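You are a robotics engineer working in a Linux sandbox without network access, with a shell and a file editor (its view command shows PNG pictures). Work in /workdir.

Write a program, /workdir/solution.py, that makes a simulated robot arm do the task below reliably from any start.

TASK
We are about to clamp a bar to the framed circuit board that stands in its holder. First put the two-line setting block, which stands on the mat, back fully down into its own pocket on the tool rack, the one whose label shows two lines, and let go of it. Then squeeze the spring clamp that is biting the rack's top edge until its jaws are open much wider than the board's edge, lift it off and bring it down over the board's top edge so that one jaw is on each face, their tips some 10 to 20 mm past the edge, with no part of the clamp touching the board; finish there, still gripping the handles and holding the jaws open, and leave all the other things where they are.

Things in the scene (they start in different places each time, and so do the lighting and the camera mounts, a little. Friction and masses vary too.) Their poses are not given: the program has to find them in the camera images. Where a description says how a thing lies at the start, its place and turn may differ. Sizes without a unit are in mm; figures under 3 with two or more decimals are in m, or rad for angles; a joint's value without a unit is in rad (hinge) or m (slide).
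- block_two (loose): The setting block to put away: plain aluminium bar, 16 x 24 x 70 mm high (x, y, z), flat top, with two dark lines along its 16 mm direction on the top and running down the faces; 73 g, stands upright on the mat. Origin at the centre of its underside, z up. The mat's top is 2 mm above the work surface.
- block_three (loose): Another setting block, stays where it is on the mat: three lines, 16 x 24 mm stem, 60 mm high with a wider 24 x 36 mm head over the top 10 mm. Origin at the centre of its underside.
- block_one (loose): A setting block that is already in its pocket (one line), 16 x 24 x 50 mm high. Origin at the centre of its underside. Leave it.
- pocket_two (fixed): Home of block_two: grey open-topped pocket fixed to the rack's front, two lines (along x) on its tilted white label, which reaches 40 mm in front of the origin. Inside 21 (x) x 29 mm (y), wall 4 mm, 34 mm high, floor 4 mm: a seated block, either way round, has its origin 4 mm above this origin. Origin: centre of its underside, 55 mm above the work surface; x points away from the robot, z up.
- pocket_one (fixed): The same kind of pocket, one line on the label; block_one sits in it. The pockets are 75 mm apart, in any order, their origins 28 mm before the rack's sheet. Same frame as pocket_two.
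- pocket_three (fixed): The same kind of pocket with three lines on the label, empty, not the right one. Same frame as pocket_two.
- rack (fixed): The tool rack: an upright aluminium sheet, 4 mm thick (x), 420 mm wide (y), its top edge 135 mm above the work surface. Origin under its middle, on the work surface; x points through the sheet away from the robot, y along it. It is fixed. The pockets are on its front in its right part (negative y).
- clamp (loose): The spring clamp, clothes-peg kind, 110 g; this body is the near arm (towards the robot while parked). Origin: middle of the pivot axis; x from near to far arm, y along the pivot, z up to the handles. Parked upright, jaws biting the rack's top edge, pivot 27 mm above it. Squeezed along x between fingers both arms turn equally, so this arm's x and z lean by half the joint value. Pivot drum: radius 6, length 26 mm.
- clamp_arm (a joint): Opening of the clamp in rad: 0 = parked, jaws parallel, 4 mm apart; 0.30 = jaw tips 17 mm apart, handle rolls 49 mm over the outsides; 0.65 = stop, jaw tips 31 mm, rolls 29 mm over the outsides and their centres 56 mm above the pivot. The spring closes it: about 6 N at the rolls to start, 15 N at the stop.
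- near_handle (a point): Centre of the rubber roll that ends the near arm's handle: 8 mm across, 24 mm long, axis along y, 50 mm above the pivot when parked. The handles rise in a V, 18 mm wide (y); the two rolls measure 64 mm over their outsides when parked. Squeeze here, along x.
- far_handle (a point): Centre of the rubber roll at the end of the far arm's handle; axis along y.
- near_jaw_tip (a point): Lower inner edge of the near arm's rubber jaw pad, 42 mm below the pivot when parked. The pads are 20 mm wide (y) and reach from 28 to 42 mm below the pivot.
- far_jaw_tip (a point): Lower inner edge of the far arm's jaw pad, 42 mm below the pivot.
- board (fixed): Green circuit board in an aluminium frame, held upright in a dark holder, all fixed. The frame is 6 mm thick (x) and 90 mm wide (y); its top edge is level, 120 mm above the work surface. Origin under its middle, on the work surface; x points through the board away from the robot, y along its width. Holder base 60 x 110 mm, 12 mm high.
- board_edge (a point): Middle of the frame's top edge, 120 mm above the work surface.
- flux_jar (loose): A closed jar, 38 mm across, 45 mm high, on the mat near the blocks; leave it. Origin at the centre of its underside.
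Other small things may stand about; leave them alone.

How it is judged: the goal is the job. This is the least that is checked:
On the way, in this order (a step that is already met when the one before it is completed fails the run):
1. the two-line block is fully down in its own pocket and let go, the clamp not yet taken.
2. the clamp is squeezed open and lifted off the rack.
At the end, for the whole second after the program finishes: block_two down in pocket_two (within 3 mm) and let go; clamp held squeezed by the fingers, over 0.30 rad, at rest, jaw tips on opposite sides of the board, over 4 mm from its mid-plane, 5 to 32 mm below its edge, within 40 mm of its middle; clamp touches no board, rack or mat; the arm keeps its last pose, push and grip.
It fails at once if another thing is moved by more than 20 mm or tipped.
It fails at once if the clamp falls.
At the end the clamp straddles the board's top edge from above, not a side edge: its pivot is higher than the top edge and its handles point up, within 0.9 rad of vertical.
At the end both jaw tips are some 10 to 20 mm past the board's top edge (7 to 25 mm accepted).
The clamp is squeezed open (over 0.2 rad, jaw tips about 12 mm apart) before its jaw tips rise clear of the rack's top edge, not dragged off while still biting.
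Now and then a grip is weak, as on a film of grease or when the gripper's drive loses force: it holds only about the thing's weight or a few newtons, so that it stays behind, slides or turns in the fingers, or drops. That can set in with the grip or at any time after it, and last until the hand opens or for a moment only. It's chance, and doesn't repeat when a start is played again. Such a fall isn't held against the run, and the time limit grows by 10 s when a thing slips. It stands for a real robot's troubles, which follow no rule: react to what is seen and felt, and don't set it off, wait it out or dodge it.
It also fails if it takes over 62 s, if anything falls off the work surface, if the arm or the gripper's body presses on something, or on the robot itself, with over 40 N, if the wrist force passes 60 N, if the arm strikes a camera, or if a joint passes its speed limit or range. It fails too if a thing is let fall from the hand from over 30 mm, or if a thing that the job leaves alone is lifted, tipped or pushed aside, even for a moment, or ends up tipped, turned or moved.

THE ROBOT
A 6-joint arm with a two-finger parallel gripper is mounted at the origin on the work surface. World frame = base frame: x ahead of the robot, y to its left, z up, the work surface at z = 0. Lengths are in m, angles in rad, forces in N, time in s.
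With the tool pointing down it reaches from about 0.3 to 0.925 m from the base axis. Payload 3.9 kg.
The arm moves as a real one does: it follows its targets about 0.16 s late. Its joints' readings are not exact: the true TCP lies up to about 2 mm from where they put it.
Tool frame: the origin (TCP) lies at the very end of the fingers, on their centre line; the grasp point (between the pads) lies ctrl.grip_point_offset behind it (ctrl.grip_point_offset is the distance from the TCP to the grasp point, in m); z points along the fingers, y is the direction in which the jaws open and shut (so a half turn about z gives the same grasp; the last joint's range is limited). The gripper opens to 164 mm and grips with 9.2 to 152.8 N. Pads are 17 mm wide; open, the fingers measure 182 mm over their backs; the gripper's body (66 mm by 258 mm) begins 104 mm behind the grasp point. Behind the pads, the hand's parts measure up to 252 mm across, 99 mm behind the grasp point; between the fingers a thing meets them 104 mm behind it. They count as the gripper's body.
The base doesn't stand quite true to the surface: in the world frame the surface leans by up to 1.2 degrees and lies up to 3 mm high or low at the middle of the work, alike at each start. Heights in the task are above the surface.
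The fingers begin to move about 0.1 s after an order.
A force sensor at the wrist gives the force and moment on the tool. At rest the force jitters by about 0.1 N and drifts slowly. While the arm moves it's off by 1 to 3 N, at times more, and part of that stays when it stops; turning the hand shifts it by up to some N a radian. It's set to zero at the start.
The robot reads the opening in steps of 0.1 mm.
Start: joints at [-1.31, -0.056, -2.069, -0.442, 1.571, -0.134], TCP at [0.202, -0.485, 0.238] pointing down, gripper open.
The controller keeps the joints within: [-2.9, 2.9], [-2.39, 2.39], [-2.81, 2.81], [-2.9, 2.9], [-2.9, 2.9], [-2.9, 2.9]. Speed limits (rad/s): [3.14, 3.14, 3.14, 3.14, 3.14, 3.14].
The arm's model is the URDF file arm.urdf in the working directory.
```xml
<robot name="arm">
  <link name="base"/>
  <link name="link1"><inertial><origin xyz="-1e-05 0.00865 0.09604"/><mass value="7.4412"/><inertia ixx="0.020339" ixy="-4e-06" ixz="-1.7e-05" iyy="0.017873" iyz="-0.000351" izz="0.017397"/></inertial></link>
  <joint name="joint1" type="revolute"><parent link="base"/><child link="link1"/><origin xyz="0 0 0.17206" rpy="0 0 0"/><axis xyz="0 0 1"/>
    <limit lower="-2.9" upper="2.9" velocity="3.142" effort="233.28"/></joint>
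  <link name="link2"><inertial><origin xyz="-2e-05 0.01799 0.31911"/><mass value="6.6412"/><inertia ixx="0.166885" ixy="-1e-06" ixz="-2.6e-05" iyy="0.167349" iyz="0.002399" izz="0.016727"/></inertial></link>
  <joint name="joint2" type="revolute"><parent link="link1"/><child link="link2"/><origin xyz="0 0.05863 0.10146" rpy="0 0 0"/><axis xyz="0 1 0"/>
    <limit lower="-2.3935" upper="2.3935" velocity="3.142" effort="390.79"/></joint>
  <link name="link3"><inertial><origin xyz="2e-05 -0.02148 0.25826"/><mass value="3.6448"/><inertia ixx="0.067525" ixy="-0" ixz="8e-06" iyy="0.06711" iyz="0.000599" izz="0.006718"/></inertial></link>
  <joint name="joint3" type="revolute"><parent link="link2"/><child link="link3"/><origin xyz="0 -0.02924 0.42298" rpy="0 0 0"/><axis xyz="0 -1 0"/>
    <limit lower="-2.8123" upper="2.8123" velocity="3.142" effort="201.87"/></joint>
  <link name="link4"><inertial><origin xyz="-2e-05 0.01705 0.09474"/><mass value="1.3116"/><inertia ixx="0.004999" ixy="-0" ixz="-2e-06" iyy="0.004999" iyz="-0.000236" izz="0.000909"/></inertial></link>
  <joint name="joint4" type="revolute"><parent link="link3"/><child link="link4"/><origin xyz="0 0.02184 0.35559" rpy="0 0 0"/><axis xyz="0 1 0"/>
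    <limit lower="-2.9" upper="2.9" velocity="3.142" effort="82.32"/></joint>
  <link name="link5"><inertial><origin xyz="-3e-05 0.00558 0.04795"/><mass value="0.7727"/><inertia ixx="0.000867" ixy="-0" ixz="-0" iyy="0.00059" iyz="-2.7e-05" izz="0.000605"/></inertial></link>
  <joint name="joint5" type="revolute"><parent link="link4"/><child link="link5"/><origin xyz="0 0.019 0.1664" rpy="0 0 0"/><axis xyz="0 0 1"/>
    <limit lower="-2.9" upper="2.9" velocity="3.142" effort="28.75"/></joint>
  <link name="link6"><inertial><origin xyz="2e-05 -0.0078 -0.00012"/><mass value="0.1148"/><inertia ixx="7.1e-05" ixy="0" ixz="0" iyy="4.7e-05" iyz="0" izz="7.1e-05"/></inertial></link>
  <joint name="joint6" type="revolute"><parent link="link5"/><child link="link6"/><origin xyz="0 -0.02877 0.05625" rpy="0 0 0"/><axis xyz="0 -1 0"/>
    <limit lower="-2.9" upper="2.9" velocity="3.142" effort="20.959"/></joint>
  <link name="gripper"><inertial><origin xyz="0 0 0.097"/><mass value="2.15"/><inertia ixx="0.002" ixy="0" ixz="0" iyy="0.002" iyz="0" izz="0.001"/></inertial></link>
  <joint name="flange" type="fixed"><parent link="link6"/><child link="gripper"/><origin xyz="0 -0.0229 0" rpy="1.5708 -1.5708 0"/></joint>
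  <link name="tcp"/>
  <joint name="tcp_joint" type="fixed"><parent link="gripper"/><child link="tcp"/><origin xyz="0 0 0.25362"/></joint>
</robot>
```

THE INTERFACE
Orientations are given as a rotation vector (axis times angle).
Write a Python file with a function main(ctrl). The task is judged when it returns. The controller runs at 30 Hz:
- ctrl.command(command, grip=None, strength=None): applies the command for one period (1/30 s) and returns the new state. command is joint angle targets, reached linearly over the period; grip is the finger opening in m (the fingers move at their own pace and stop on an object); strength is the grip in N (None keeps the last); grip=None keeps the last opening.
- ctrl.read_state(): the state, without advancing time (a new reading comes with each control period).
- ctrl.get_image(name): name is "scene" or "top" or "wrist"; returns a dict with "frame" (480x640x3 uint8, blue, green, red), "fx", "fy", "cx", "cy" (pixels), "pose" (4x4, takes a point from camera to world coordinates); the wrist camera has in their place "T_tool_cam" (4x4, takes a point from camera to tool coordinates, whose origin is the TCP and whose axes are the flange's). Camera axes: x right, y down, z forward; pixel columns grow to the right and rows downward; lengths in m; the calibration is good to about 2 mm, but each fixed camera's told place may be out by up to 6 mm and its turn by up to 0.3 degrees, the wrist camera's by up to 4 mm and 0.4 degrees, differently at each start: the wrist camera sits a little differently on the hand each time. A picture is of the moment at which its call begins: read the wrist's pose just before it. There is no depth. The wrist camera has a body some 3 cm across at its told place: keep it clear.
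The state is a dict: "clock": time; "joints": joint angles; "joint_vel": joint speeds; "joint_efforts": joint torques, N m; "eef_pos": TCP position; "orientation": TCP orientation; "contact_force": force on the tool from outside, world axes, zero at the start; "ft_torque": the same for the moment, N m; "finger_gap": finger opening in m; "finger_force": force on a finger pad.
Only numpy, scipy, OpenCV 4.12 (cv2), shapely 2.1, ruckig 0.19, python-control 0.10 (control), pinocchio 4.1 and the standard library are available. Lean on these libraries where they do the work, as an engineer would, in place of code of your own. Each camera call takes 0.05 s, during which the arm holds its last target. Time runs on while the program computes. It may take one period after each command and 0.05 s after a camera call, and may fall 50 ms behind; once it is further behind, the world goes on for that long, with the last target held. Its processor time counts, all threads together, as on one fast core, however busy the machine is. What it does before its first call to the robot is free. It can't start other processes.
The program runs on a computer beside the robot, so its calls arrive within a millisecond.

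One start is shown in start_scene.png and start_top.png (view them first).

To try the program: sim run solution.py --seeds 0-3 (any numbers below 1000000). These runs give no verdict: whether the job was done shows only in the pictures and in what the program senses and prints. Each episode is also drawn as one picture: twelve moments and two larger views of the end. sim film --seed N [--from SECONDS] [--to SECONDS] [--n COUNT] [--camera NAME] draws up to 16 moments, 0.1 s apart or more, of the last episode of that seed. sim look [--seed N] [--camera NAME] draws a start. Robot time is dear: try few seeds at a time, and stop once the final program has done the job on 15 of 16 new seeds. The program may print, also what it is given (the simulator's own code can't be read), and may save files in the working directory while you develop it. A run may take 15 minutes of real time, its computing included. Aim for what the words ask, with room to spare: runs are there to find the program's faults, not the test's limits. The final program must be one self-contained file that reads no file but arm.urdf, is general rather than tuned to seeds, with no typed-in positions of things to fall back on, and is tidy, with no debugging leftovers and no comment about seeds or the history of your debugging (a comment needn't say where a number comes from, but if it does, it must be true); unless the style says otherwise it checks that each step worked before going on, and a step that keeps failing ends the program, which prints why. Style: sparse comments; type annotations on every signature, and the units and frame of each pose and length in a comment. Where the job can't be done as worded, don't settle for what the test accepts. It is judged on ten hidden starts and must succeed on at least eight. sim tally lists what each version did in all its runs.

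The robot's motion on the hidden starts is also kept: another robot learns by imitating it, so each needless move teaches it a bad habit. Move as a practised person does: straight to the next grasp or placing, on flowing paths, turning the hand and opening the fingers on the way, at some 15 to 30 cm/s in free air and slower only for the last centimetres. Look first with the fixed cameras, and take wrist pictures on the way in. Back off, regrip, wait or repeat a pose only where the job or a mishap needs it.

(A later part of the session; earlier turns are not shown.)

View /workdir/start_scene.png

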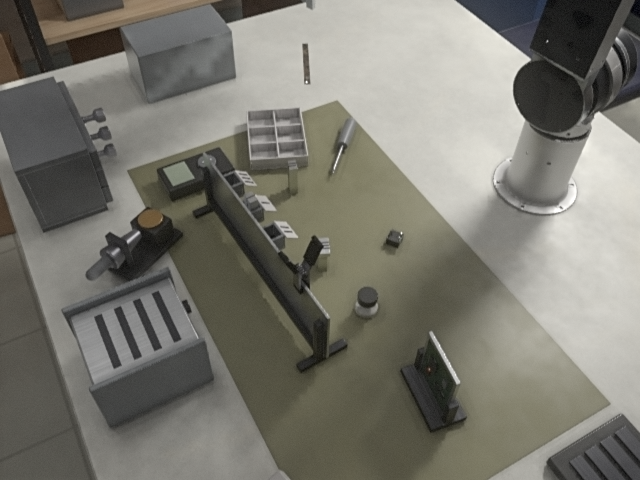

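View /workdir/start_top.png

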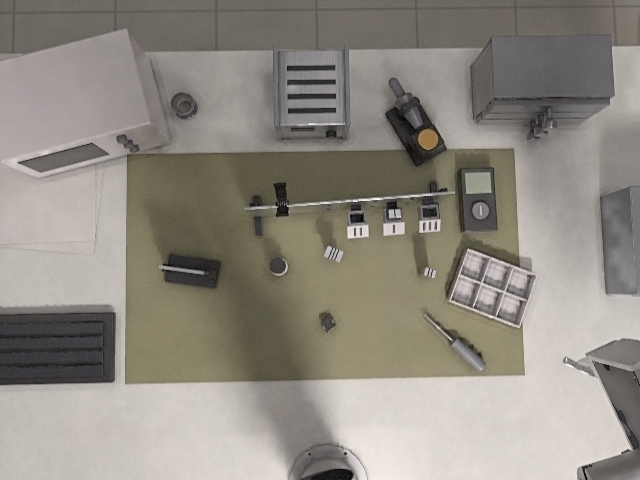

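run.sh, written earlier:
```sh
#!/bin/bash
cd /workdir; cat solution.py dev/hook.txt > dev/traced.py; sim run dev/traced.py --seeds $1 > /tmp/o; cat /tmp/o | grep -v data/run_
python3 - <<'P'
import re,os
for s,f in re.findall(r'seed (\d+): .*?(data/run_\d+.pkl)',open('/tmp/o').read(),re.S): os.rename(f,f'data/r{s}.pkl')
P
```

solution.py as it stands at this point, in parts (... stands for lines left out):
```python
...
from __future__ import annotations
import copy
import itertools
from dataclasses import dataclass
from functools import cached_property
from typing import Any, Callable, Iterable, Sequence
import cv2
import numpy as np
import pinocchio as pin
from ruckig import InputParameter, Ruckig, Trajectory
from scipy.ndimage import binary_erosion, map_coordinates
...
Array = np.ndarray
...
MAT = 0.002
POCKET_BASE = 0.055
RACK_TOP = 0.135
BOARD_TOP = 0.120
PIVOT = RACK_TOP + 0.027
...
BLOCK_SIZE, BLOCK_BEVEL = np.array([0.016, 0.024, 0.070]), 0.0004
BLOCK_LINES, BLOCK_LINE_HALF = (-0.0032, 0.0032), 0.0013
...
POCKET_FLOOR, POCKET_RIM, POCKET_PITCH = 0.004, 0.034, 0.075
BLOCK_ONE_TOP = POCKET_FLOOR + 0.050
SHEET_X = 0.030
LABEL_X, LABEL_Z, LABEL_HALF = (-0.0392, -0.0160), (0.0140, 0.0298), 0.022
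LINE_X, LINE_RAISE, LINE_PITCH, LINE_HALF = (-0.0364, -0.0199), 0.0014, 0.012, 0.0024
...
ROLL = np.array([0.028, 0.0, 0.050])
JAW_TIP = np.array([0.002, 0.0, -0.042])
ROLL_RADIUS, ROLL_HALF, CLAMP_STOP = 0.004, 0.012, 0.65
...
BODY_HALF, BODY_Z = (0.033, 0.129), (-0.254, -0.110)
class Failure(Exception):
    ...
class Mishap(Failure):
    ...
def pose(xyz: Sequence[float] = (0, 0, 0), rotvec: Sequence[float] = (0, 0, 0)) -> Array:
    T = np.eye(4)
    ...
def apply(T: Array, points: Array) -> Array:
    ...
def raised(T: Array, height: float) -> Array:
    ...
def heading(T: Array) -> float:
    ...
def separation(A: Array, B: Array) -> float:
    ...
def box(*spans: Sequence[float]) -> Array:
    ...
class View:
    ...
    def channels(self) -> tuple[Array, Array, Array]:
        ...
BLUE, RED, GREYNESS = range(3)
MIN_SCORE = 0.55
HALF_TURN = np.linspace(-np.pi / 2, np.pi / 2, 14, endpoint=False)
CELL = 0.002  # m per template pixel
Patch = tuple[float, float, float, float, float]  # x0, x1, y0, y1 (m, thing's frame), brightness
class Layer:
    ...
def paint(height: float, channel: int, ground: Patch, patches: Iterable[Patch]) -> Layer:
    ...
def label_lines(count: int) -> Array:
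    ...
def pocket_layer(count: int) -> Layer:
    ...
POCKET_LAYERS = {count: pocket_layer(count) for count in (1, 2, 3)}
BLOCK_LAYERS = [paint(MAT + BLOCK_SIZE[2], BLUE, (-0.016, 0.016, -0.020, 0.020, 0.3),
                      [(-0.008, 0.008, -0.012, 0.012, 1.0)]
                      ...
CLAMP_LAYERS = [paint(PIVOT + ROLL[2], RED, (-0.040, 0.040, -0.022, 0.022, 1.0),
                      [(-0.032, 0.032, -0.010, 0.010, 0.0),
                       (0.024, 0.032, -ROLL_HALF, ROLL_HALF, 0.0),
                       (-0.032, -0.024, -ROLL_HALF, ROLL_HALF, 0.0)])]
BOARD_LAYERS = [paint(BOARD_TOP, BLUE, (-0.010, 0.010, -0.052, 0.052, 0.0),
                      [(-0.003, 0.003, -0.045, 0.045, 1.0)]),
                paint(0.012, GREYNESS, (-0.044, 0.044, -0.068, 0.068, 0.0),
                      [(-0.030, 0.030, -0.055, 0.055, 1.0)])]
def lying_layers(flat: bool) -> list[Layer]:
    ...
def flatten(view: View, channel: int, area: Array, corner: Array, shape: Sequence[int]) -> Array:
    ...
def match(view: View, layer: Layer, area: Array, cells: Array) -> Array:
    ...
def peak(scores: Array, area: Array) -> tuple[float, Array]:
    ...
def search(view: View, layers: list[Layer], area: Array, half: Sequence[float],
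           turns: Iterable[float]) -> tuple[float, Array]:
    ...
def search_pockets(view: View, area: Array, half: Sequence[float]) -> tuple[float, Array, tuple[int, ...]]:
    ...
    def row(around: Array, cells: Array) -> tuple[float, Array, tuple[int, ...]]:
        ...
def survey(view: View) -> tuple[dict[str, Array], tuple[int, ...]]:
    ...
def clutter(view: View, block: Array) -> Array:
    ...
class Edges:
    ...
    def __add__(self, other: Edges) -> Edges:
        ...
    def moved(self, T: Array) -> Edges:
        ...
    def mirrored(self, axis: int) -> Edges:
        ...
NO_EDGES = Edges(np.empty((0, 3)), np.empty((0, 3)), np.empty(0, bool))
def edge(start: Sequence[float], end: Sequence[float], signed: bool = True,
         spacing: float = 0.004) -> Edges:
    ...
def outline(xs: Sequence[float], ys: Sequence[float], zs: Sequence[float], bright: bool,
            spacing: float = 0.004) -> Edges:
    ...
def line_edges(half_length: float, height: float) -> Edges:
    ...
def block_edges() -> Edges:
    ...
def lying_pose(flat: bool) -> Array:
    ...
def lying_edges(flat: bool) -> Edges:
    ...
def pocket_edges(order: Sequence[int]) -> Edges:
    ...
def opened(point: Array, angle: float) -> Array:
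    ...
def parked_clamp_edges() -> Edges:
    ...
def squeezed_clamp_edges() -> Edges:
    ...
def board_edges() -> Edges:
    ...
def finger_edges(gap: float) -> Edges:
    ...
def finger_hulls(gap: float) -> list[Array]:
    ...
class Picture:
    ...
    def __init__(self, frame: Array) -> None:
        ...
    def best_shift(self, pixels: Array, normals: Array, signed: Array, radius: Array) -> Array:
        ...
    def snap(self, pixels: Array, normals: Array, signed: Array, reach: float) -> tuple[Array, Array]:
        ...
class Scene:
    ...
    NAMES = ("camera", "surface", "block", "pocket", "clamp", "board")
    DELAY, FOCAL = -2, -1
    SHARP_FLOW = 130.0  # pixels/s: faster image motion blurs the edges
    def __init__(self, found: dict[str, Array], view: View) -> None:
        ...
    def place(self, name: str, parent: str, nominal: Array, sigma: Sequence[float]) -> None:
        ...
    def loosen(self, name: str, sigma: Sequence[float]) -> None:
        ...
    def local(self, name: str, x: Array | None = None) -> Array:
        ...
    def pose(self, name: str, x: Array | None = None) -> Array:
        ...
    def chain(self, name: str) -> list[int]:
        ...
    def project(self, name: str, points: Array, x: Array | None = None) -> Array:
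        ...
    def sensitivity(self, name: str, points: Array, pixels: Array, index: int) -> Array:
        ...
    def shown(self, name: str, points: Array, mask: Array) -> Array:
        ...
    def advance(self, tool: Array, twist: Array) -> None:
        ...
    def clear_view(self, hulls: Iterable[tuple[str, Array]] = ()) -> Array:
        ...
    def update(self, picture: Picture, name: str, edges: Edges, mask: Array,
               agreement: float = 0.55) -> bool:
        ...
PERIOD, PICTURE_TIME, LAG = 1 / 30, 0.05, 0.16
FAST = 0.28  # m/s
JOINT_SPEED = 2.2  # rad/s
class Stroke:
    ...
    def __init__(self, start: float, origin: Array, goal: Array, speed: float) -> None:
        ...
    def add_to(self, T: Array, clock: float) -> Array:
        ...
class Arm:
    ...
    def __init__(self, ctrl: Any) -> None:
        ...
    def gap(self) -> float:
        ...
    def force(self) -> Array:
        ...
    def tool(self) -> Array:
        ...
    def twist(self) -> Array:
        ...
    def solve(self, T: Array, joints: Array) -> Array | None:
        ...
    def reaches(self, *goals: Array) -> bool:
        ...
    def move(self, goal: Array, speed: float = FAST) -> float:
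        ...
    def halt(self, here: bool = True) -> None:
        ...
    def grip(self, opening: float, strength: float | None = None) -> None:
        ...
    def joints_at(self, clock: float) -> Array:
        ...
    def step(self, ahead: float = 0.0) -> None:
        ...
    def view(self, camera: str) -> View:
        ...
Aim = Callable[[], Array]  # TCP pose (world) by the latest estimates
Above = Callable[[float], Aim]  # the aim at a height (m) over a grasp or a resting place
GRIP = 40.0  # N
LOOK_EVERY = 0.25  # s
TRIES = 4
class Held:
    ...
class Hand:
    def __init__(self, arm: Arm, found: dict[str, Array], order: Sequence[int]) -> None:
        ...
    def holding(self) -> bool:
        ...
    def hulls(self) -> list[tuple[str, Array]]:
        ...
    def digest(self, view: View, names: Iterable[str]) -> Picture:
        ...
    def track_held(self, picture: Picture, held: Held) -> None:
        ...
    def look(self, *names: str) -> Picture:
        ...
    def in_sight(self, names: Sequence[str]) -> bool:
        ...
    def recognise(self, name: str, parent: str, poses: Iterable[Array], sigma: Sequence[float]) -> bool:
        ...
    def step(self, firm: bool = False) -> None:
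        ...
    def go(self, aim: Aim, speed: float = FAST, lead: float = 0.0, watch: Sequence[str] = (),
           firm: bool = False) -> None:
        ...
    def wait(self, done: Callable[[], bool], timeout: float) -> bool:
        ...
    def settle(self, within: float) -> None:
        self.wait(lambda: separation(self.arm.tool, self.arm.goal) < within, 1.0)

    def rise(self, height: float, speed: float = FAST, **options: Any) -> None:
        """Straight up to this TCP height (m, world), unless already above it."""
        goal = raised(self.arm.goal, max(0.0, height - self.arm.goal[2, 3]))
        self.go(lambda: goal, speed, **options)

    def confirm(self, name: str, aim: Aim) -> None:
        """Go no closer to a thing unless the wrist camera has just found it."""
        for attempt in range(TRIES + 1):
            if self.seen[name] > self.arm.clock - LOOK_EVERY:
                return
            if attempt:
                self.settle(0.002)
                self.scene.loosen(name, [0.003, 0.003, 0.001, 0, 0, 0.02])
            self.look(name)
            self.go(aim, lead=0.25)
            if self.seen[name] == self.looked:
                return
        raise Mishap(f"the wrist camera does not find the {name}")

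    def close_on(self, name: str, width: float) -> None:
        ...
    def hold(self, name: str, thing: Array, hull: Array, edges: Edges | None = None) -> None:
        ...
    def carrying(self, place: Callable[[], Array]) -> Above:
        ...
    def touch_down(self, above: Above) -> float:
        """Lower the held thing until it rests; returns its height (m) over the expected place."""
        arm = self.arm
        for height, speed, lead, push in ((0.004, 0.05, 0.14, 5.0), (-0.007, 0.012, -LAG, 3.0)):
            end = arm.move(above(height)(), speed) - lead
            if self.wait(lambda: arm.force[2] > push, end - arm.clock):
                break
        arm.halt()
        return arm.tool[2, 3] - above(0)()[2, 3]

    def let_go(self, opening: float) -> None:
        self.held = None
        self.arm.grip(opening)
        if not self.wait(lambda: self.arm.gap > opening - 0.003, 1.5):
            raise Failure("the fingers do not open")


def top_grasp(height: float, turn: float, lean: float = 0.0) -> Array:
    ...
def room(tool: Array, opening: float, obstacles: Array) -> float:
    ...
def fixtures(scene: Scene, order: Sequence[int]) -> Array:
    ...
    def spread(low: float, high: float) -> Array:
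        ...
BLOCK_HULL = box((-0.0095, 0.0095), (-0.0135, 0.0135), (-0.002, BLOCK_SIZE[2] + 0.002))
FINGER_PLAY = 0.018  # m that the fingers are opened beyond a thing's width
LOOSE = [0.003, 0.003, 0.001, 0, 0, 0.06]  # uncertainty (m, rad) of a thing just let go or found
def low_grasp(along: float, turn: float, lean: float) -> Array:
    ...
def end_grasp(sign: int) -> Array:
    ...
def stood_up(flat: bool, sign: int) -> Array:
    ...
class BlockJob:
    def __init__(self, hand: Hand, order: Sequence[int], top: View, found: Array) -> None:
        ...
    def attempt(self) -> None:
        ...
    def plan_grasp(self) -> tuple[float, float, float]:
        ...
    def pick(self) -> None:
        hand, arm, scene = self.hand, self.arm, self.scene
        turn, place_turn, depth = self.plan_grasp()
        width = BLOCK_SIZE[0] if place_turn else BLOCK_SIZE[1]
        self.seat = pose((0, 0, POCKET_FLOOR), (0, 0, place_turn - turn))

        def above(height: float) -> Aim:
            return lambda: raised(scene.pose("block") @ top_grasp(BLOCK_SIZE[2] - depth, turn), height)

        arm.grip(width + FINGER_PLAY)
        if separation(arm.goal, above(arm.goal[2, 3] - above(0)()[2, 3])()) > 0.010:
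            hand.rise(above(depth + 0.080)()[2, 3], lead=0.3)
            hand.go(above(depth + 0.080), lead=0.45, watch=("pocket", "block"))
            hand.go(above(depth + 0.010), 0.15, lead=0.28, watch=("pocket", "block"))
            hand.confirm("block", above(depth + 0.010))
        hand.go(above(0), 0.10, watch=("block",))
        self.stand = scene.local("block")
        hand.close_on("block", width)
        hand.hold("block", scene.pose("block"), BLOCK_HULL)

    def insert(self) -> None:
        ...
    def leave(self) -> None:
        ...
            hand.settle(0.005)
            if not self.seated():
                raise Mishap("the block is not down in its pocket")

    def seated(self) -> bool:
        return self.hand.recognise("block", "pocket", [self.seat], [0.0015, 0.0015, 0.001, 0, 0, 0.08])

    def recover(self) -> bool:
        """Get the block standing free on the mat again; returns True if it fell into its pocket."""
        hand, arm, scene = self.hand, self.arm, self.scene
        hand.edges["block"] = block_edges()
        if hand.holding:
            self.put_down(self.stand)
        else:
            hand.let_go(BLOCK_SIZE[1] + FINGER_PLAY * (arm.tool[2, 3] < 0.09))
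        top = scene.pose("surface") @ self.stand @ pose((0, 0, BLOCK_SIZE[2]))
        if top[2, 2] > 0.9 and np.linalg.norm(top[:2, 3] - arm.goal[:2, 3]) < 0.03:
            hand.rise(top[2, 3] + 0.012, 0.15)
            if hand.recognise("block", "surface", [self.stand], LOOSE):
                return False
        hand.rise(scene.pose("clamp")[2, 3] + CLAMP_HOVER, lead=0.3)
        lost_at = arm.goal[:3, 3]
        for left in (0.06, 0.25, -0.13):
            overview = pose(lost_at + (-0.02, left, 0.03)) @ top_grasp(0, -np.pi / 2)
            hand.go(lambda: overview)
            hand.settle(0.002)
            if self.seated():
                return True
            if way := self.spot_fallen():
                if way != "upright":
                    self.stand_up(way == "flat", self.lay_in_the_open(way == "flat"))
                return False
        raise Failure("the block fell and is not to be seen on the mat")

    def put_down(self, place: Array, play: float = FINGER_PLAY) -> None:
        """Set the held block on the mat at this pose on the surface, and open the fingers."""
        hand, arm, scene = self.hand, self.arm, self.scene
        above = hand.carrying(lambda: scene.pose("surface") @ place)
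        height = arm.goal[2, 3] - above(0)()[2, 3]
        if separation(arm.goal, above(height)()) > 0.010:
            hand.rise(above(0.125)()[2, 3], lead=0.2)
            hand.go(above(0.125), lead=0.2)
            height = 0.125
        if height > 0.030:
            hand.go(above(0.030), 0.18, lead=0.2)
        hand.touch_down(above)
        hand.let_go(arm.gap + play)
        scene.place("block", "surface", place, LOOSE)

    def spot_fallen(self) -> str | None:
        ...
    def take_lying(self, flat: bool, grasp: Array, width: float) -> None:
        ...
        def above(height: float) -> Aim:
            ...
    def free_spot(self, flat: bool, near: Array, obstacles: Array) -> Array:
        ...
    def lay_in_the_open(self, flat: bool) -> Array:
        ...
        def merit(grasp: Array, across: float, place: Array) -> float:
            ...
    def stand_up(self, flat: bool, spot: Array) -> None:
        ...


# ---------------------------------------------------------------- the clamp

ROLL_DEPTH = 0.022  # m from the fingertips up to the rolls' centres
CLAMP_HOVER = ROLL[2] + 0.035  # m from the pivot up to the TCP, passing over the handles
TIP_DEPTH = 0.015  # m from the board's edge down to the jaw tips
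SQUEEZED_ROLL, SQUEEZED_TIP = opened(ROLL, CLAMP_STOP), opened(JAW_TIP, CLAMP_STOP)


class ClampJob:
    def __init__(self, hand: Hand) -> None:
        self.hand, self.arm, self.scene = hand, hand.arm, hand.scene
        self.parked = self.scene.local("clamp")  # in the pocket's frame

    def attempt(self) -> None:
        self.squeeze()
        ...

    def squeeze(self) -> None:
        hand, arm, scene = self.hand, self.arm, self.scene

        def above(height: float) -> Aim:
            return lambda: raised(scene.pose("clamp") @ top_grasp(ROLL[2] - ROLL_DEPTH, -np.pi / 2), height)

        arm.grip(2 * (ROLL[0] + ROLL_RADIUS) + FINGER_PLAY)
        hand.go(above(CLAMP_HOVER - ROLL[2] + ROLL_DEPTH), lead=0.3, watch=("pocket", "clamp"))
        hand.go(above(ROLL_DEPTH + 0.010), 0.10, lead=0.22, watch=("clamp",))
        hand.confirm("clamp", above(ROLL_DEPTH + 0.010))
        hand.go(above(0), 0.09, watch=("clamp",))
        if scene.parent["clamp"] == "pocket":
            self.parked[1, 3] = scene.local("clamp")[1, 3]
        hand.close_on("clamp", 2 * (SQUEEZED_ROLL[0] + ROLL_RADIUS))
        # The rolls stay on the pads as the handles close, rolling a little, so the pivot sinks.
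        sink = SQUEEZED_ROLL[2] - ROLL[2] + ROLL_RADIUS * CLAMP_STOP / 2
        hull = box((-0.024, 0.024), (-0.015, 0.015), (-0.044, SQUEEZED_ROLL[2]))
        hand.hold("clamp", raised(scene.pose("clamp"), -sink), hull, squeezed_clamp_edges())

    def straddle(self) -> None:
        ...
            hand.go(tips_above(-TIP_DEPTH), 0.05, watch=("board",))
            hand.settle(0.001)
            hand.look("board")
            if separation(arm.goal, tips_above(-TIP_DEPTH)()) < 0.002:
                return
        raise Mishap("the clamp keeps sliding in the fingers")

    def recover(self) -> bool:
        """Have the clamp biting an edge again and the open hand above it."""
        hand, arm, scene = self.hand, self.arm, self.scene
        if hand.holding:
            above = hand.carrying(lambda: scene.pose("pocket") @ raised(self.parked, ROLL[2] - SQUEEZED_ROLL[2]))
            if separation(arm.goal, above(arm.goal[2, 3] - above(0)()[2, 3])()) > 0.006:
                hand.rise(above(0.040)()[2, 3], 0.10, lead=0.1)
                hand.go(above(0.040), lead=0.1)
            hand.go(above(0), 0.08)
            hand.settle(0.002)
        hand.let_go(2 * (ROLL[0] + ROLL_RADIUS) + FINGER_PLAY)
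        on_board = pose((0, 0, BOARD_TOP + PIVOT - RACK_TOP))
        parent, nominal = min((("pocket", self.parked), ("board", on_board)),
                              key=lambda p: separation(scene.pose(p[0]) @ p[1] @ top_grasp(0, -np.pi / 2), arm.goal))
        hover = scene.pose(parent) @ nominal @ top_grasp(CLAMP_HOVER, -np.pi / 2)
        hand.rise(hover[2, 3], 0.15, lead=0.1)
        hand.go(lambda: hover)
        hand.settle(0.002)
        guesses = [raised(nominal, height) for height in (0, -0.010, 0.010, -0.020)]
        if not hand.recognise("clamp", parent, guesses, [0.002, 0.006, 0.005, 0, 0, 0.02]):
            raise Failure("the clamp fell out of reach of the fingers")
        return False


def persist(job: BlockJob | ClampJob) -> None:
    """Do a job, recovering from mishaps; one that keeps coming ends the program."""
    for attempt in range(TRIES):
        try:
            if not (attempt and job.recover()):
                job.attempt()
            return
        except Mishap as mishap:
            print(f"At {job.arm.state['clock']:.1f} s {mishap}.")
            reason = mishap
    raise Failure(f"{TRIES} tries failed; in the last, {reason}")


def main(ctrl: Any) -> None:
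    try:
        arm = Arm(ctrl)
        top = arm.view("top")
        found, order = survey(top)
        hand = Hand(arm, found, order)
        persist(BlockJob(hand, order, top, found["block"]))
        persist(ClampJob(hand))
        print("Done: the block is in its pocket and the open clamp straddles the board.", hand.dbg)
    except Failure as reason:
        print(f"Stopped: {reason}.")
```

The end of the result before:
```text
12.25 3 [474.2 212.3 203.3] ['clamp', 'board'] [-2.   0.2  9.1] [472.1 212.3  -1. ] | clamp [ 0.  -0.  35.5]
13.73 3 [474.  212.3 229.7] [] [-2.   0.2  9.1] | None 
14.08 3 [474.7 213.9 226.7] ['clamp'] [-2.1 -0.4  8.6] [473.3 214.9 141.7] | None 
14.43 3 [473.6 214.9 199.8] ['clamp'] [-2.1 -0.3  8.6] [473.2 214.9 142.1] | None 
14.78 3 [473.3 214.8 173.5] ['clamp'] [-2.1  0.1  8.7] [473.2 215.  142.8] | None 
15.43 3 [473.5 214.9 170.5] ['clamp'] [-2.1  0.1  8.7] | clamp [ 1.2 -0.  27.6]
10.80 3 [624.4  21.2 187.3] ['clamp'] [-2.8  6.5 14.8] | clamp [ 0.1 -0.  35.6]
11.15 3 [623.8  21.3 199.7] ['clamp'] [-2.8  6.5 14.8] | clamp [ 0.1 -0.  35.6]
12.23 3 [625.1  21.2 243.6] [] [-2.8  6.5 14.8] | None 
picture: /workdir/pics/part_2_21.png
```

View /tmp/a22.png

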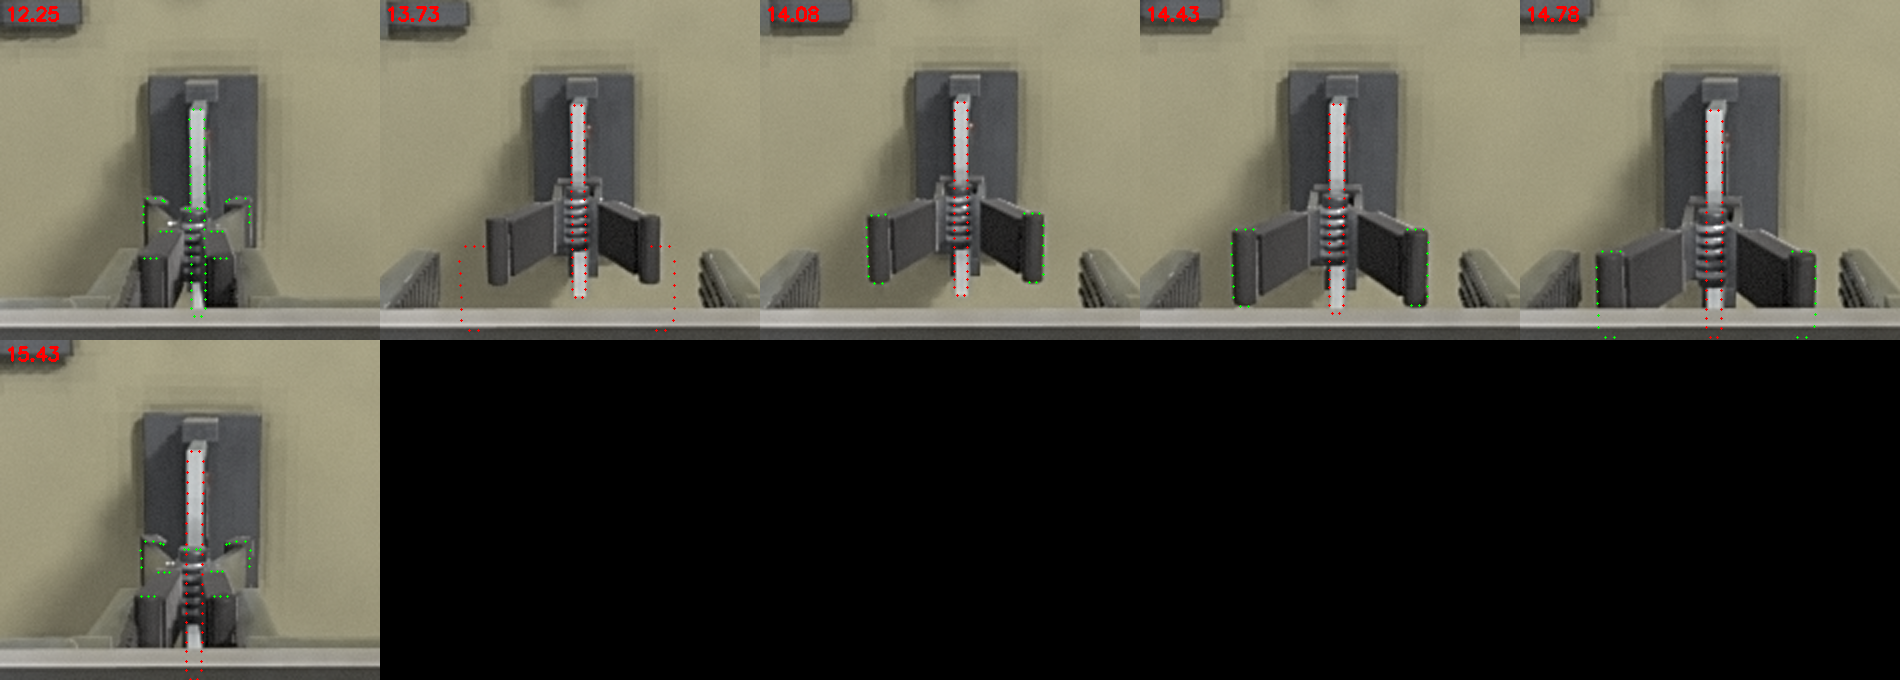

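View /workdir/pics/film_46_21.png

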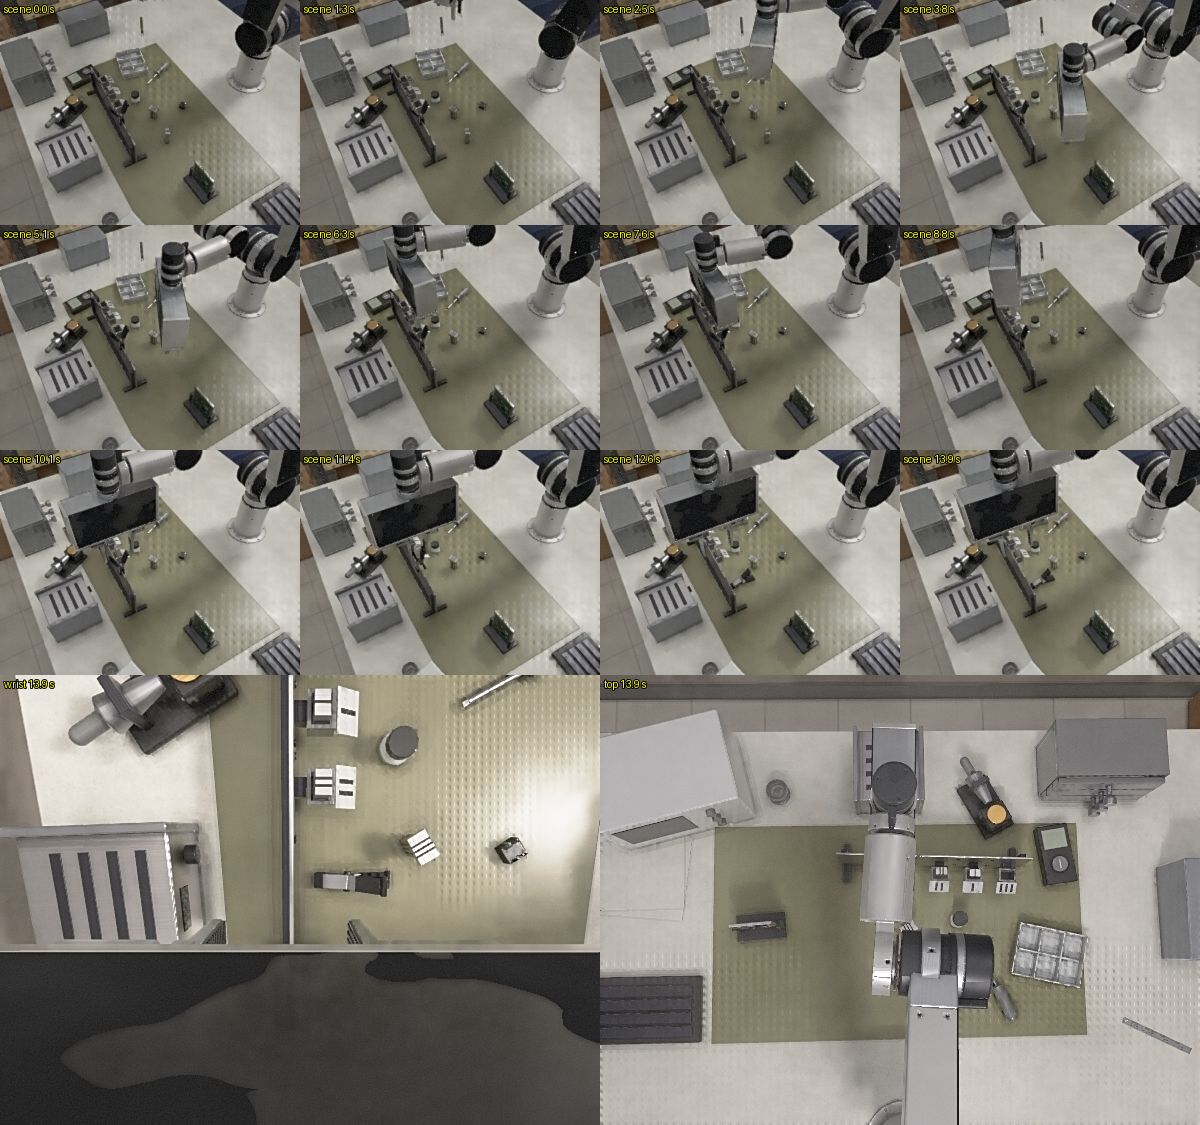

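```bash
cd /workdir; python3 - <<'E'
s=open('solution.py').read()
def R(a,b):
    global s
    assert a in s,a
    s=s.replace(a,b)
a=s.index('    def recover(self) -> bool:\n        """Have the clamp');b=s.index("def persist")
s=s[:a]+'''    def recover(self) -> bool:
        """Have the clamp biting an edge again, and the open hand above it."""
        hand, arm, scene = self.hand, self.arm, self.scene
        parent, nominal = "pocket", self.parked
        x, y, z = apply(np.linalg.inv(scene.pose("board")), arm.tool[:3, 3])
        lost = hand.held is None or arm.gap < hand.held.gap - 0.004
        if abs(x) < 0.02 and abs(y) < 0.05 and (lost or not hand.holding and z < BOARD_TOP + 0.075):
            parent, nominal = "board", pose((0, 0, BOARD_TOP + PIVOT - RACK_TOP))
        if not lost:
            self.park(hand.carrying(lambda: scene.pose(parent) @ nominal))
        hand.let_go(CLAMP_OPENING)
        hover = scene.pose(parent) @ nominal @ top_grasp(CLAMP_HOVER, -np.pi / 2)
        hand.rise(hover[2, 3], 0.15, lead=0.1)
        hand.go(lambda: hover)
        hand.settle(0.002)
        guesses = [raised(nominal, height) for height in (0, 0.010, -0.010, -0.020)]
        if not hand.recognise("clamp", parent, guesses, [0.002, 0.006, 0.005, 0, 0, 0.02]):
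            raise Failure("the clamp has fallen, and cannot be squeezed open where it lies")
        return False

    def park(self, above: Above) -> None:
        """Put the jaws over an edge again, so that the hand can open for a fresh grip."""
        hand, arm = self.hand, self.arm
        hand.held = None
        if not hand.in_line(above):
            hand.rise(above(0.035)()[2, 3], 0.10, lead=0.1)
            hand.go(above(0.035), 0.2, lead=0.1)
        if hand.touch_down(above) > 0.005:
            # The jaws have shut and rest on the edge, which carries the clamp for a new squeeze.
            hand.let_go(arm.gap + 0.004)
            hand.close_on("clamp", SQUEEZED_WIDTH)
            hand.touch_down(above)


'''+s[b:]
R("SQUEEZED_ROLL, SQUEEZED_TIP = opened(ROLL, CLAMP_STOP), opened(JAW_TIP, CLAMP_STOP)\n","""SQUEEZED_ROLL, SQUEEZED_TIP = opened(ROLL, CLAMP_STOP), opened(JAW_TIP, CLAMP_STOP)
SQUEEZED_WIDTH = 2 * (SQUEEZED_ROLL[0] + ROLL_RADIUS)
CLAMP_OPENING = 2 * (ROLL[0] + ROLL_RADIUS) + FINGER_PLAY
""")
R("arm.grip(2 * (ROLL[0] + ROLL_RADIUS) + FINGER_PLAY)","arm.grip(CLAMP_OPENING)")
R('"clamp", 2 * (SQUEEZED_ROLL[0] + ROLL_RADIUS))','"clamp", SQUEEZED_WIDTH)')
R("    def confirm(",'''    def in_line(self, above: Above) -> bool:
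        """Whether going straight down, more or less, leads to the aim."""
        return separation(self.arm.goal, above(self.arm.goal[2, 3] - above(0)()[2, 3])()) < 0.008

    def confirm(''')
R("if separation(arm.goal, above(arm.goal[2, 3] - above(0)()[2, 3])()) > 0.010:","if not hand.in_line(above):")
R("""        height = arm.goal[2, 3] - above(0)()[2, 3]
        if separation(arm.goal, above(height)()) > 0.010:
""","        if not hand.in_line(above):\n")
R("""            height = 0.125
        if height > 0.030:
""","        if arm.goal[2, 3] > above(0.030)()[2, 3]:\n")
R("""            end = arm.move(above(height)(), speed) - lead
""","""            goal = above(height)()
            goal[2, 3] = min(goal[2, 3], arm.goal[2, 3])
            end = arm.move(goal, speed) - lead
""")
R("opening - 0.003, 1.5","opening - 0.002, 1.5")
open('solution.py','w').write(s)
E
(dev/run.sh 21 "('clamp',0.25,9,0.039)"; dev/run.sh 23 "('clamp',0.9,9,0.039)") | grep -v '^1 run' | cut -c1-420
```

```text
seed 21: ran (24.3 s, 0.2 s of it while the program computed)
  peaks (forces smoothed over 0.04 s; joint_speed as a share of its limit): {'wrist_N': 9.23, 'joint_speed': 0.54}
    At 4.5 s the block slipped in the fingers.
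    seat 1.5 [-0.8  0.7  5. ]
    At 14.3 s the clamp slipped in the fingers.
    Done: the block is in its pocket and the open clamp straddles the board. [(13.7, [0.3, -0.2, -0.7], 0.67), (14.0, [0.1, -0.1, 0.4], 0.8), (19.6, [0.2, -0.3, -1.0], 0.83), (19.9, [0.1, -0.1, -0.6], 0.78), (21.6, [0.1, -0.1, -0.1], 0.65), (22.0, [0.0, -0.3, 0.6], 0.65), (22.3, [0.1, -0.1, 0.1], 0.68), (22.7, [0.1, -0.1, -0.0], 0.65)]
seed 21 drawn, picture: /workdir/pics/film_49_21.png
seed 23: ran (21.64 s, 0.23 s of it while the program computed)
  peaks (forces smoothed over 0.04 s; joint_speed as a share of its limit): {'wrist_N': 12.71, 'joint_speed': 0.52}
    seat 0.7 [-0.2 -0.6  4.2]
    At 10.8 s the clamp slipped in the fingers.
    Done: the block is in its pocket and the open clamp straddles the board. [(9.5, [0.2, -0.6, 0.9], 0.77), (9.9, [0.1, -0.2, 0.1], 0.77), (17.3, [0.2, -0.2, 0.4], 0.7), (17.6, [0.1, -0.0, -0.9], 0.7), (19.0, [0.1, 0.0, -1.1], 0.58), (19.3, [0.1, 0.1, -1.4], 0.62), (19.7, [0.1, 0.1, -1.1], 0.72), (20.0, [0.0, 0.0, -0.9], 0.65)]
seed 23 drawn, picture: /workdir/pics/film_50_23.png
```

```bash
cd /workdir; python3 - <<'E'
import re
s=open('solution.py').read()
s=''.join(l for l in s.splitlines(True) if not re.search(r"self\.dbg\.append|^    dbg = |self\.quality = |print\('seat|print\('end|print\(\{w",l))
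s=s.replace(', hand.dbg)',')')
open('solution.py','w').write(s)
import pickle,numpy as np
log,ims,D=pickle.load(open('/workdir/data/r21.pkl','rb'))
for q,g,s in log:
    if 4.0<s['clock']<5.6: print(round(s['clock'],2),round(s['eef_pos'][2]*1e3,1),round(s['finger_gap']*1e3,1),round(s['finger_force'],1),end=' | ')
E
echo; grep -n "print(" solution.py; wc -l solution.py; awk 'length>110' solution.py | wc -l; sed -n '1,110p' solution.py; sed -n '/^# -* the hand/,/^# -* the block/p' solution.py
```

```text
4.02 62.1 42.0 0.0 | 4.05 60.3 42.0 0.0 | 4.08 59.0 42.0 0.0 | 4.12 58.2 42.0 0.0 | 4.15 57.7 42.0 0.0 | 4.18 57.4 40.3 0.0 | 4.22 57.2 37.0 0.0 | 4.25 57.1 32.9 0.0 | 4.28 57.1 28.3 0.0 | 4.32 57.0 23.7 31.9 | 4.35 57.0 23.7 40.0 | 4.38 57.0 23.7 40.0 | 4.42 57.0 23.7 40.0 | 4.45 57.0 23.7 40.0 | 4.48 57.0 23.7 40.0 | 4.52 57.1 23.8 29.9 | 4.55 57.2 24.0 9.6 | 4.58 57.7 24.0 4.5 | 4.62 58.6 24.0 3.8 | 4.65 58.8 24.0 3.6 | 4.68 58.6 24.0 3.6 | 4.72 58.4 24.0 3.6 | 4.75 58.0 24.0 3.6 | 4.78 57.6 24.0 3.6 | 4.82 57.1 24.0 3.6 | 4.85 56.6 24.0 3.6 | 4.88 56.1 24.0 3.6 | 4.92 55.6 24.0 3.6 | 4.95 55.1 24.0 3.6 | 4.98 54.6 24.0 3.6 | 5.02 54.2 24.0 3.6 | 5.05 53.7 24.0 3.6 | 5.08 53.3 24.0 3.6 | 5.12 52.8 24.0 3.6 | 5.15 52.4 24.0 3.6 | 5.18 52.0 24.0 3.6 | 5.22 51.6 24.0 3.6 | 5.25 51.2 24.0 3.6 | 5.28 50.8 24.0 3.6 | 5.32 50.6 24.0 3.6 | 5.35 50.4 24.0 3.6 | 5.38 50.2 24.0 3.6 | 5.42 50.2 24.0 3.6 | 5.45 50.1 24.0 3.6 | 5.48 50.1 24.0 3.6 | 5.52 50.1 24.0 3.6 | 5.55 50.1 25.6 0.0 | 5.58 50.1 29.0 0.0 | 
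1235:            print(f"At {job.arm.state['clock']:.1f} s {mishap}.")
1248:        print("Done: the block is in its pocket and the open clamp straddles the board.")
1250:        print(f"Stopped: {reason}.")
1250 solution.py
10
"""Put the two-line setting block into its pocket, then hold the opened clamp over the board.

Lengths are in m, angles in rad, forces in N, times in s. A pose is a 4x4 matrix that takes
points from a thing's own frame to its parent's: the world (robot base) unless stated.
"""
from __future__ import annotations

import copy
import itertools
from dataclasses import dataclass
from functools import cached_property
from typing import Any, Callable, Iterable, Sequence

import cv2
import numpy as np
import pinocchio as pin
from ruckig import InputParameter, Ruckig, Trajectory
from scipy.ndimage import binary_erosion, map_coordinates

cv2.setNumThreads(1)
Array = np.ndarray

# Heights above the work surface, m.
MAT = 0.002
POCKET_BASE = 0.055
RACK_TOP = 0.135
BOARD_TOP = 0.120
PIVOT = RACK_TOP + 0.027
# Block frame (origin under its middle), m.
BLOCK_SIZE, BLOCK_BEVEL = np.array([0.016, 0.024, 0.070]), 0.0004
BLOCK_LINES, BLOCK_LINE_HALF = (-0.0032, 0.0032), 0.0013
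# Pocket frame (origin under its middle), m.
POCKET_FLOOR, POCKET_RIM, POCKET_PITCH = 0.004, 0.034, 0.075
BLOCK_ONE_TOP = POCKET_FLOOR + 0.050
SHEET_X = 0.030
LABEL_X, LABEL_Z, LABEL_HALF = (-0.0392, -0.0160), (0.0140, 0.0298), 0.022
LINE_X, LINE_RAISE, LINE_PITCH, LINE_HALF = (-0.0364, -0.0199), 0.0014, 0.012, 0.0024
# Clamp frame (origin on the pivot, z midway between the handles), m; parked.
ROLL = np.array([0.028, 0.0, 0.050])
JAW_TIP = np.array([0.002, 0.0, -0.042])
ROLL_RADIUS, ROLL_HALF, CLAMP_STOP = 0.004, 0.012, 0.65
# Tool frame, m.
BODY_HALF, BODY_Z = (0.033, 0.129), (-0.254, -0.110)


class Failure(Exception):
    """The job cannot go on."""


class Mishap(Failure):
    """A step went wrong in a way that a fresh grasp may mend."""


def pose(xyz: Sequence[float] = (0, 0, 0), rotvec: Sequence[float] = (0, 0, 0)) -> Array:
    T = np.eye(4)
    T[:3, :3] = pin.exp3(np.array(rotvec, float))
    T[:3, 3] = xyz
    return T


def apply(T: Array, points: Array) -> Array:
    return points @ T[:3, :3].T + T[:3, 3]


def raised(T: Array, height: float) -> Array:
    """T moved by height (m) along its parent's z."""
    return pose((0, 0, height)) @ T


def heading(T: Array) -> float:
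    return float(np.arctan2(T[1, 0], T[0, 0]))


def separation(A: Array, B: Array) -> float:
    """Distance (m) between two poses; a turn of 1 rad counts as 0.2 m."""
    return max(np.linalg.norm(A[:3, 3] - B[:3, 3]), 0.2 * np.linalg.norm(pin.log3(A[:3, :3].T @ B[:3, :3])))


def box(*spans: Sequence[float]) -> Array:
    return np.array(list(itertools.product(*spans)), float)


@dataclass
class View:
    frame: Array
    K: Array  # pixels
    camera: Array  # told pose of the camera: in the world if fixed, in the tool if on the wrist
    tool: Array  # TCP pose in the world, from the joints
    twist: Array  # TCP velocity in the tool frame, m/s and rad/s
    gap: float  # m

    @cached_property
    def channels(self) -> tuple[Array, Array, Array]:
        blue, _, red = cv2.split(self.frame.astype(np.float32))
        return blue, red, 100 * np.minimum((blue + 10) / (red + 10), 1)


# ---------------------------------------------------------------- search in a picture from above

# Against the olive mat, bright metal shows best in blue, dark parts in red, and anything grey
# in blue over red.
BLUE, RED, GREYNESS = range(3)
MIN_SCORE = 0.55
HALF_TURN = np.linspace(-np.pi / 2, np.pi / 2, 14, endpoint=False)
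CELL = 0.002  # m per template pixel
Patch = tuple[float, float, float, float, float]  # x0, x1, y0, y1 (m, thing's frame), brightness


@dataclass
class Layer:
# ---------------------------------------------------------------- the hand, steered by its camera

Aim = Callable[[], Array]  # TCP pose (world) by the latest estimates
Above = Callable[[float], Aim]  # the aim at a height (m) over a grasp or a resting place
GRIP = 40.0  # N
LOOK_EVERY = 0.25  # s
TRIES = 4


@dataclass
class Held:
    name: str
    gap: float  # m
    hull: Array  # m, the thing's frame
    edges: Edges | None  # for watching it in the fingers
    reference: Array | None = None  # pose in the tool frame as first measured


class Hand:
    def __init__(self, arm: Arm, found: dict[str, Array], order: Sequence[int]) -> None:
        view = arm.view("wrist")
        self.arm, self.scene = arm, Scene(found, view)
        self.edges = {"pocket": pocket_edges(order), "block": block_edges(),
                      "clamp": parked_clamp_edges(), "board": board_edges()}
        self.seen = dict.fromkeys(self.edges, -np.inf)  # time of the last good fit
        self.looked = -np.inf
        self.finger_fits = 0
        self.held: Held | None = None
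        self.slid = False
        self.digest(view, ())

    @property
    def holding(self) -> bool:
        return self.held is not None and abs(self.arm.gap - self.held.gap) < 0.004

    def hulls(self) -> list[tuple[str, Array]]:
        fingers = [("tool", hull) for hull in finger_hulls(self.arm.gap)]
        return fingers + [(self.held.name, self.held.hull)] if self.held else fingers

    def digest(self, view: View, names: Iterable[str]) -> Picture:
        scene, picture = self.scene, Picture(view.frame)
        scene.advance(view.tool, view.twist)
        self.looked = self.arm.clock
        if self.finger_fits < 3 and abs(view.gap - self.arm.opening) < 0.001:
            self.finger_fits += scene.update(picture, "tool", finger_edges(view.gap), scene.clear_view(), 0.75)
        if self.holding and self.held.edges is not None:
            self.track_held(picture, self.held)
        mask = scene.clear_view(self.hulls())
        for name in names:
            if scene.parent[name] != "tool" and scene.update(picture, name, self.edges[name], mask):
                self.seen[name] = self.looked
        return picture

    def track_held(self, picture: Picture, held: Held) -> None:
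        """Follow a slide or swing in the fingers; changes too small to matter are taken as noise."""
        known = self.scene.local(held.name)
        before = known if held.reference is None else held.reference
        slide, swing = [0.0005, 0.0005, 0.006, 0, 0, 0], [0.003, 0.002, 0.006, 0.03, 0.05, 0]
        for sigma in (slide, swing):
            trial = copy.deepcopy(self.scene)
            trial.P[:] = 0
            trial.place(held.name, "tool", before, sigma)
            if trial.update(picture, held.name, held.edges, trial.clear_view(), 0.5):
                self.seen[held.name] = self.looked
                after, foot = trial.local(held.name), np.array([0, 0, held.hull[:, 2].min()])
                if np.any(np.abs(apply(after, foot) - apply(before, foot)) > (0.008, 0.003, 0.004)):
                    self.scene.place(held.name, "tool", after @ np.linalg.inv(before) @ known, [0] * 6)
                    self.slid, held.reference = True, after
                elif held.reference is None and sigma is slide:
                    held.reference = after
                return

    def look(self, *names: str) -> Picture:
        return self.digest(self.arm.view("wrist"), names)

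    def in_sight(self, names: Sequence[str]) -> bool:
        now = copy.copy(self.scene)
        now.tool, now.twist = self.arm.tool, self.arm.twist
        mask = now.clear_view(self.hulls())
        return any(self.held and name == self.held.name or now.shown(name, self.edges[name].points, mask).any()
                   for name in names)

    def recognise(self, name: str, parent: str, poses: Iterable[Array], sigma: Sequence[float]) -> bool:
        """Look for a thing near each of these poses in its parent, and keep the one that fits."""
        picture = self.look()
        for nominal in poses:
            self.scene.place(name, parent, nominal, sigma)
            if self.scene.update(picture, name, self.edges[name], self.scene.clear_view(self.hulls()), 0.65):
                self.seen[name] = self.looked
                return True
        return False

    def step(self, firm: bool = False) -> None:
        """One control period. With `firm`, a weak or sliding grip counts as a mishap too."""
        arm = self.arm
        arm.step()
        if np.linalg.norm(arm.force) > 30:
            arm.halt()
            raise Mishap("the hand ran into something")
        weak = self.slid or arm.state["finger_force"] < GRIP / 2
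        if self.held and (not self.holding or firm and weak):
            arm.halt(here=firm)
            raise Mishap(f"the {self.held.name} slipped in the fingers")

    def go(self, aim: Aim, speed: float = FAST, lead: float = 0.0, watch: Sequence[str] = (),
           firm: bool = False) -> None:
        """Move to the aim, steering by wrist pictures of the watched things on the way.

        Returns `lead` seconds before the target arrives, so that the next move blends in."""
        arm = self.arm
        until = arm.move(aim(), speed) - lead
        while arm.clock < until:
            if arm.clock > self.looked + LOOK_EVERY and self.in_sight(watch):
                self.look(*watch)
                large = separation(arm.goal, aim()) > 0.0015
                end = arm.move(aim(), speed)
                until = max(until, end - 0.15) if large else until
            self.step(firm)

    def wait(self, done: Callable[[], bool], timeout: float) -> bool:
        until = self.arm.clock + timeout
        while not (result := done()) and self.arm.clock < until:
            self.step()
        return result

    def settle(self, within: float) -> None:
        self.wait(lambda: separation(self.arm.tool, self.arm.goal) < within, 1.0)

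    def rise(self, height: float, speed: float = FAST, **options: Any) -> None:
        """Straight up to this TCP height (m, world), unless already above it."""
        goal = raised(self.arm.goal, max(0.0, height - self.arm.goal[2, 3]))
        self.go(lambda: goal, speed, **options)

    def in_line(self, above: Above) -> bool:
        """Whether going straight down, more or less, leads to the aim."""
        return separation(self.arm.goal, above(self.arm.goal[2, 3] - above(0)()[2, 3])()) < 0.008

    def confirm(self, name: str, aim: Aim) -> None:
        """Go no closer to a thing unless the wrist camera has just found it."""
        for attempt in range(TRIES + 1):
            if self.seen[name] > self.arm.clock - LOOK_EVERY:
                return
            if attempt:
                self.settle(0.002)
                self.scene.loosen(name, [0.003, 0.003, 0.001, 0, 0, 0.02])
            self.look(name)
            self.go(aim, lead=0.25)
            if self.seen[name] == self.looked:
                return
        raise Mishap(f"the wrist camera does not find the {name}")

    def close_on(self, name: str, width: float) -> None:
        arm = self.arm
        self.settle(0.004)
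        arm.grip(0.0, GRIP)
        self.wait(lambda: arm.gap < width + 0.003 and arm.state["finger_force"] > 0.9 * GRIP, 1.0)
        if abs(arm.gap - width) > 0.003:
            raise Mishap(f"the fingers closed to {arm.gap * 1000:.0f} mm on the {name}")

    def hold(self, name: str, thing: Array, hull: Array, edges: Edges | None = None) -> None:
        """The thing, at this world pose, now goes with the hand; the fingers have centred it."""
        in_tool = np.linalg.inv(self.arm.tool) @ thing
        axis = np.abs(in_tool[1, :3]).argmax()
        skew = np.cross(in_tool[:3, axis] * np.sign(in_tool[1, axis]), (0, 1, 0))
        in_tool[:3, :3] = pin.exp3(skew) @ in_tool[:3, :3]
        in_tool[1, 3] -= apply(in_tool, hull.mean(axis=0))[1]
        self.scene.place(name, "tool", in_tool, [0] * 6)
        self.held, self.slid = Held(name, self.arm.gap, hull, edges), False

    def carrying(self, place: Callable[[], Array]) -> Above:
        """Aims that bring the held thing over a pose in the world."""
        scene, name = self.scene, self.held.name
        return lambda height: lambda: raised(place(), height) @ np.linalg.inv(scene.local(name))

    def touch_down(self, above: Above) -> float:
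        """Lower the held thing until it rests; returns its height (m) over the expected place."""
        arm = self.arm
        for height, speed, lead, push in ((0.004, 0.05, 0.14, 5.0), (-0.007, 0.012, -LAG, 3.0)):
            goal = above(height)()
            goal[2, 3] = min(goal[2, 3], arm.goal[2, 3])
            end = arm.move(goal, speed) - lead
            if self.wait(lambda: arm.force[2] > push, end - arm.clock):
                break
        arm.halt()
        return arm.tool[2, 3] - above(0)()[2, 3]

    def let_go(self, opening: float) -> None:
        self.held = None
        self.arm.grip(opening)
        if not self.wait(lambda: self.arm.gap > opening - 0.002, 1.5):
            raise Failure("the fingers do not open")


def top_grasp(height: float, turn: float, lean: float = 0.0) -> Array:
    """TCP pose in a thing's frame: pointing down at height (m), its x turned by turn (rad), the
    hand leaning towards its x by lean (rad)."""
    return pose((0, 0, height), (0, 0, turn)) @ pose(rotvec=(0, lean, 0)) @ pose(rotvec=(np.pi, 0, 0))


def room(tool: Array, opening: float, obstacles: Array) -> float:
    """Least distance (m) from the body and fingers at this TCP pose to the points (m, world)."""
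    points = apply(np.linalg.inv(tool), obstacles)
    parts = ((BODY_HALF, BODY_Z), ((0.009, opening / 2 + 0.012), (BODY_Z[1], 0.0)))
    return min(np.linalg.norm(points - points.clip((-x, -y, z0), (x, y, z1)), axis=1).min()
               for (x, y), (z0, z1) in parts)


def fixtures(scene: Scene, order: Sequence[int]) -> Array:
    """Points (m, world) on the upper sides of the rack, the pockets, the parked clamp and the board."""
    def spread(low: float, high: float) -> Array:
        return np.linspace(low, high, round((high - low) / 0.006) + 1)

    pocket, right = scene.pose("pocket"), -order.index(2) * POCKET_PITCH
    rack = np.r_[box((SHEET_X - 0.002,), spread(right - 0.06, right + 0.39), spread(-0.02, RACK_TOP - POCKET_BASE)),
                 box(spread(-0.04, 0.015), spread(right - 0.022, right + 0.172), (LABEL_Z[0], POCKET_RIM)),
                 box((-0.010, 0.010), spread(-0.014, 0.014) + right + order.index(1) * POCKET_PITCH, (BLOCK_ONE_TOP,))]
    clamp = box(spread(-0.032, 0.032), spread(-0.013, 0.013), (ROLL[2] + ROLL_RADIUS,))
    board = box((-0.003, 0.003), spread(-0.050, 0.050), spread(0.03, BOARD_TOP))
    return np.r_[apply(pocket, rack), apply(scene.pose("clamp"), clamp), apply(scene.pose("board"), board)]


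# ---------------------------------------------------------------- the block
```

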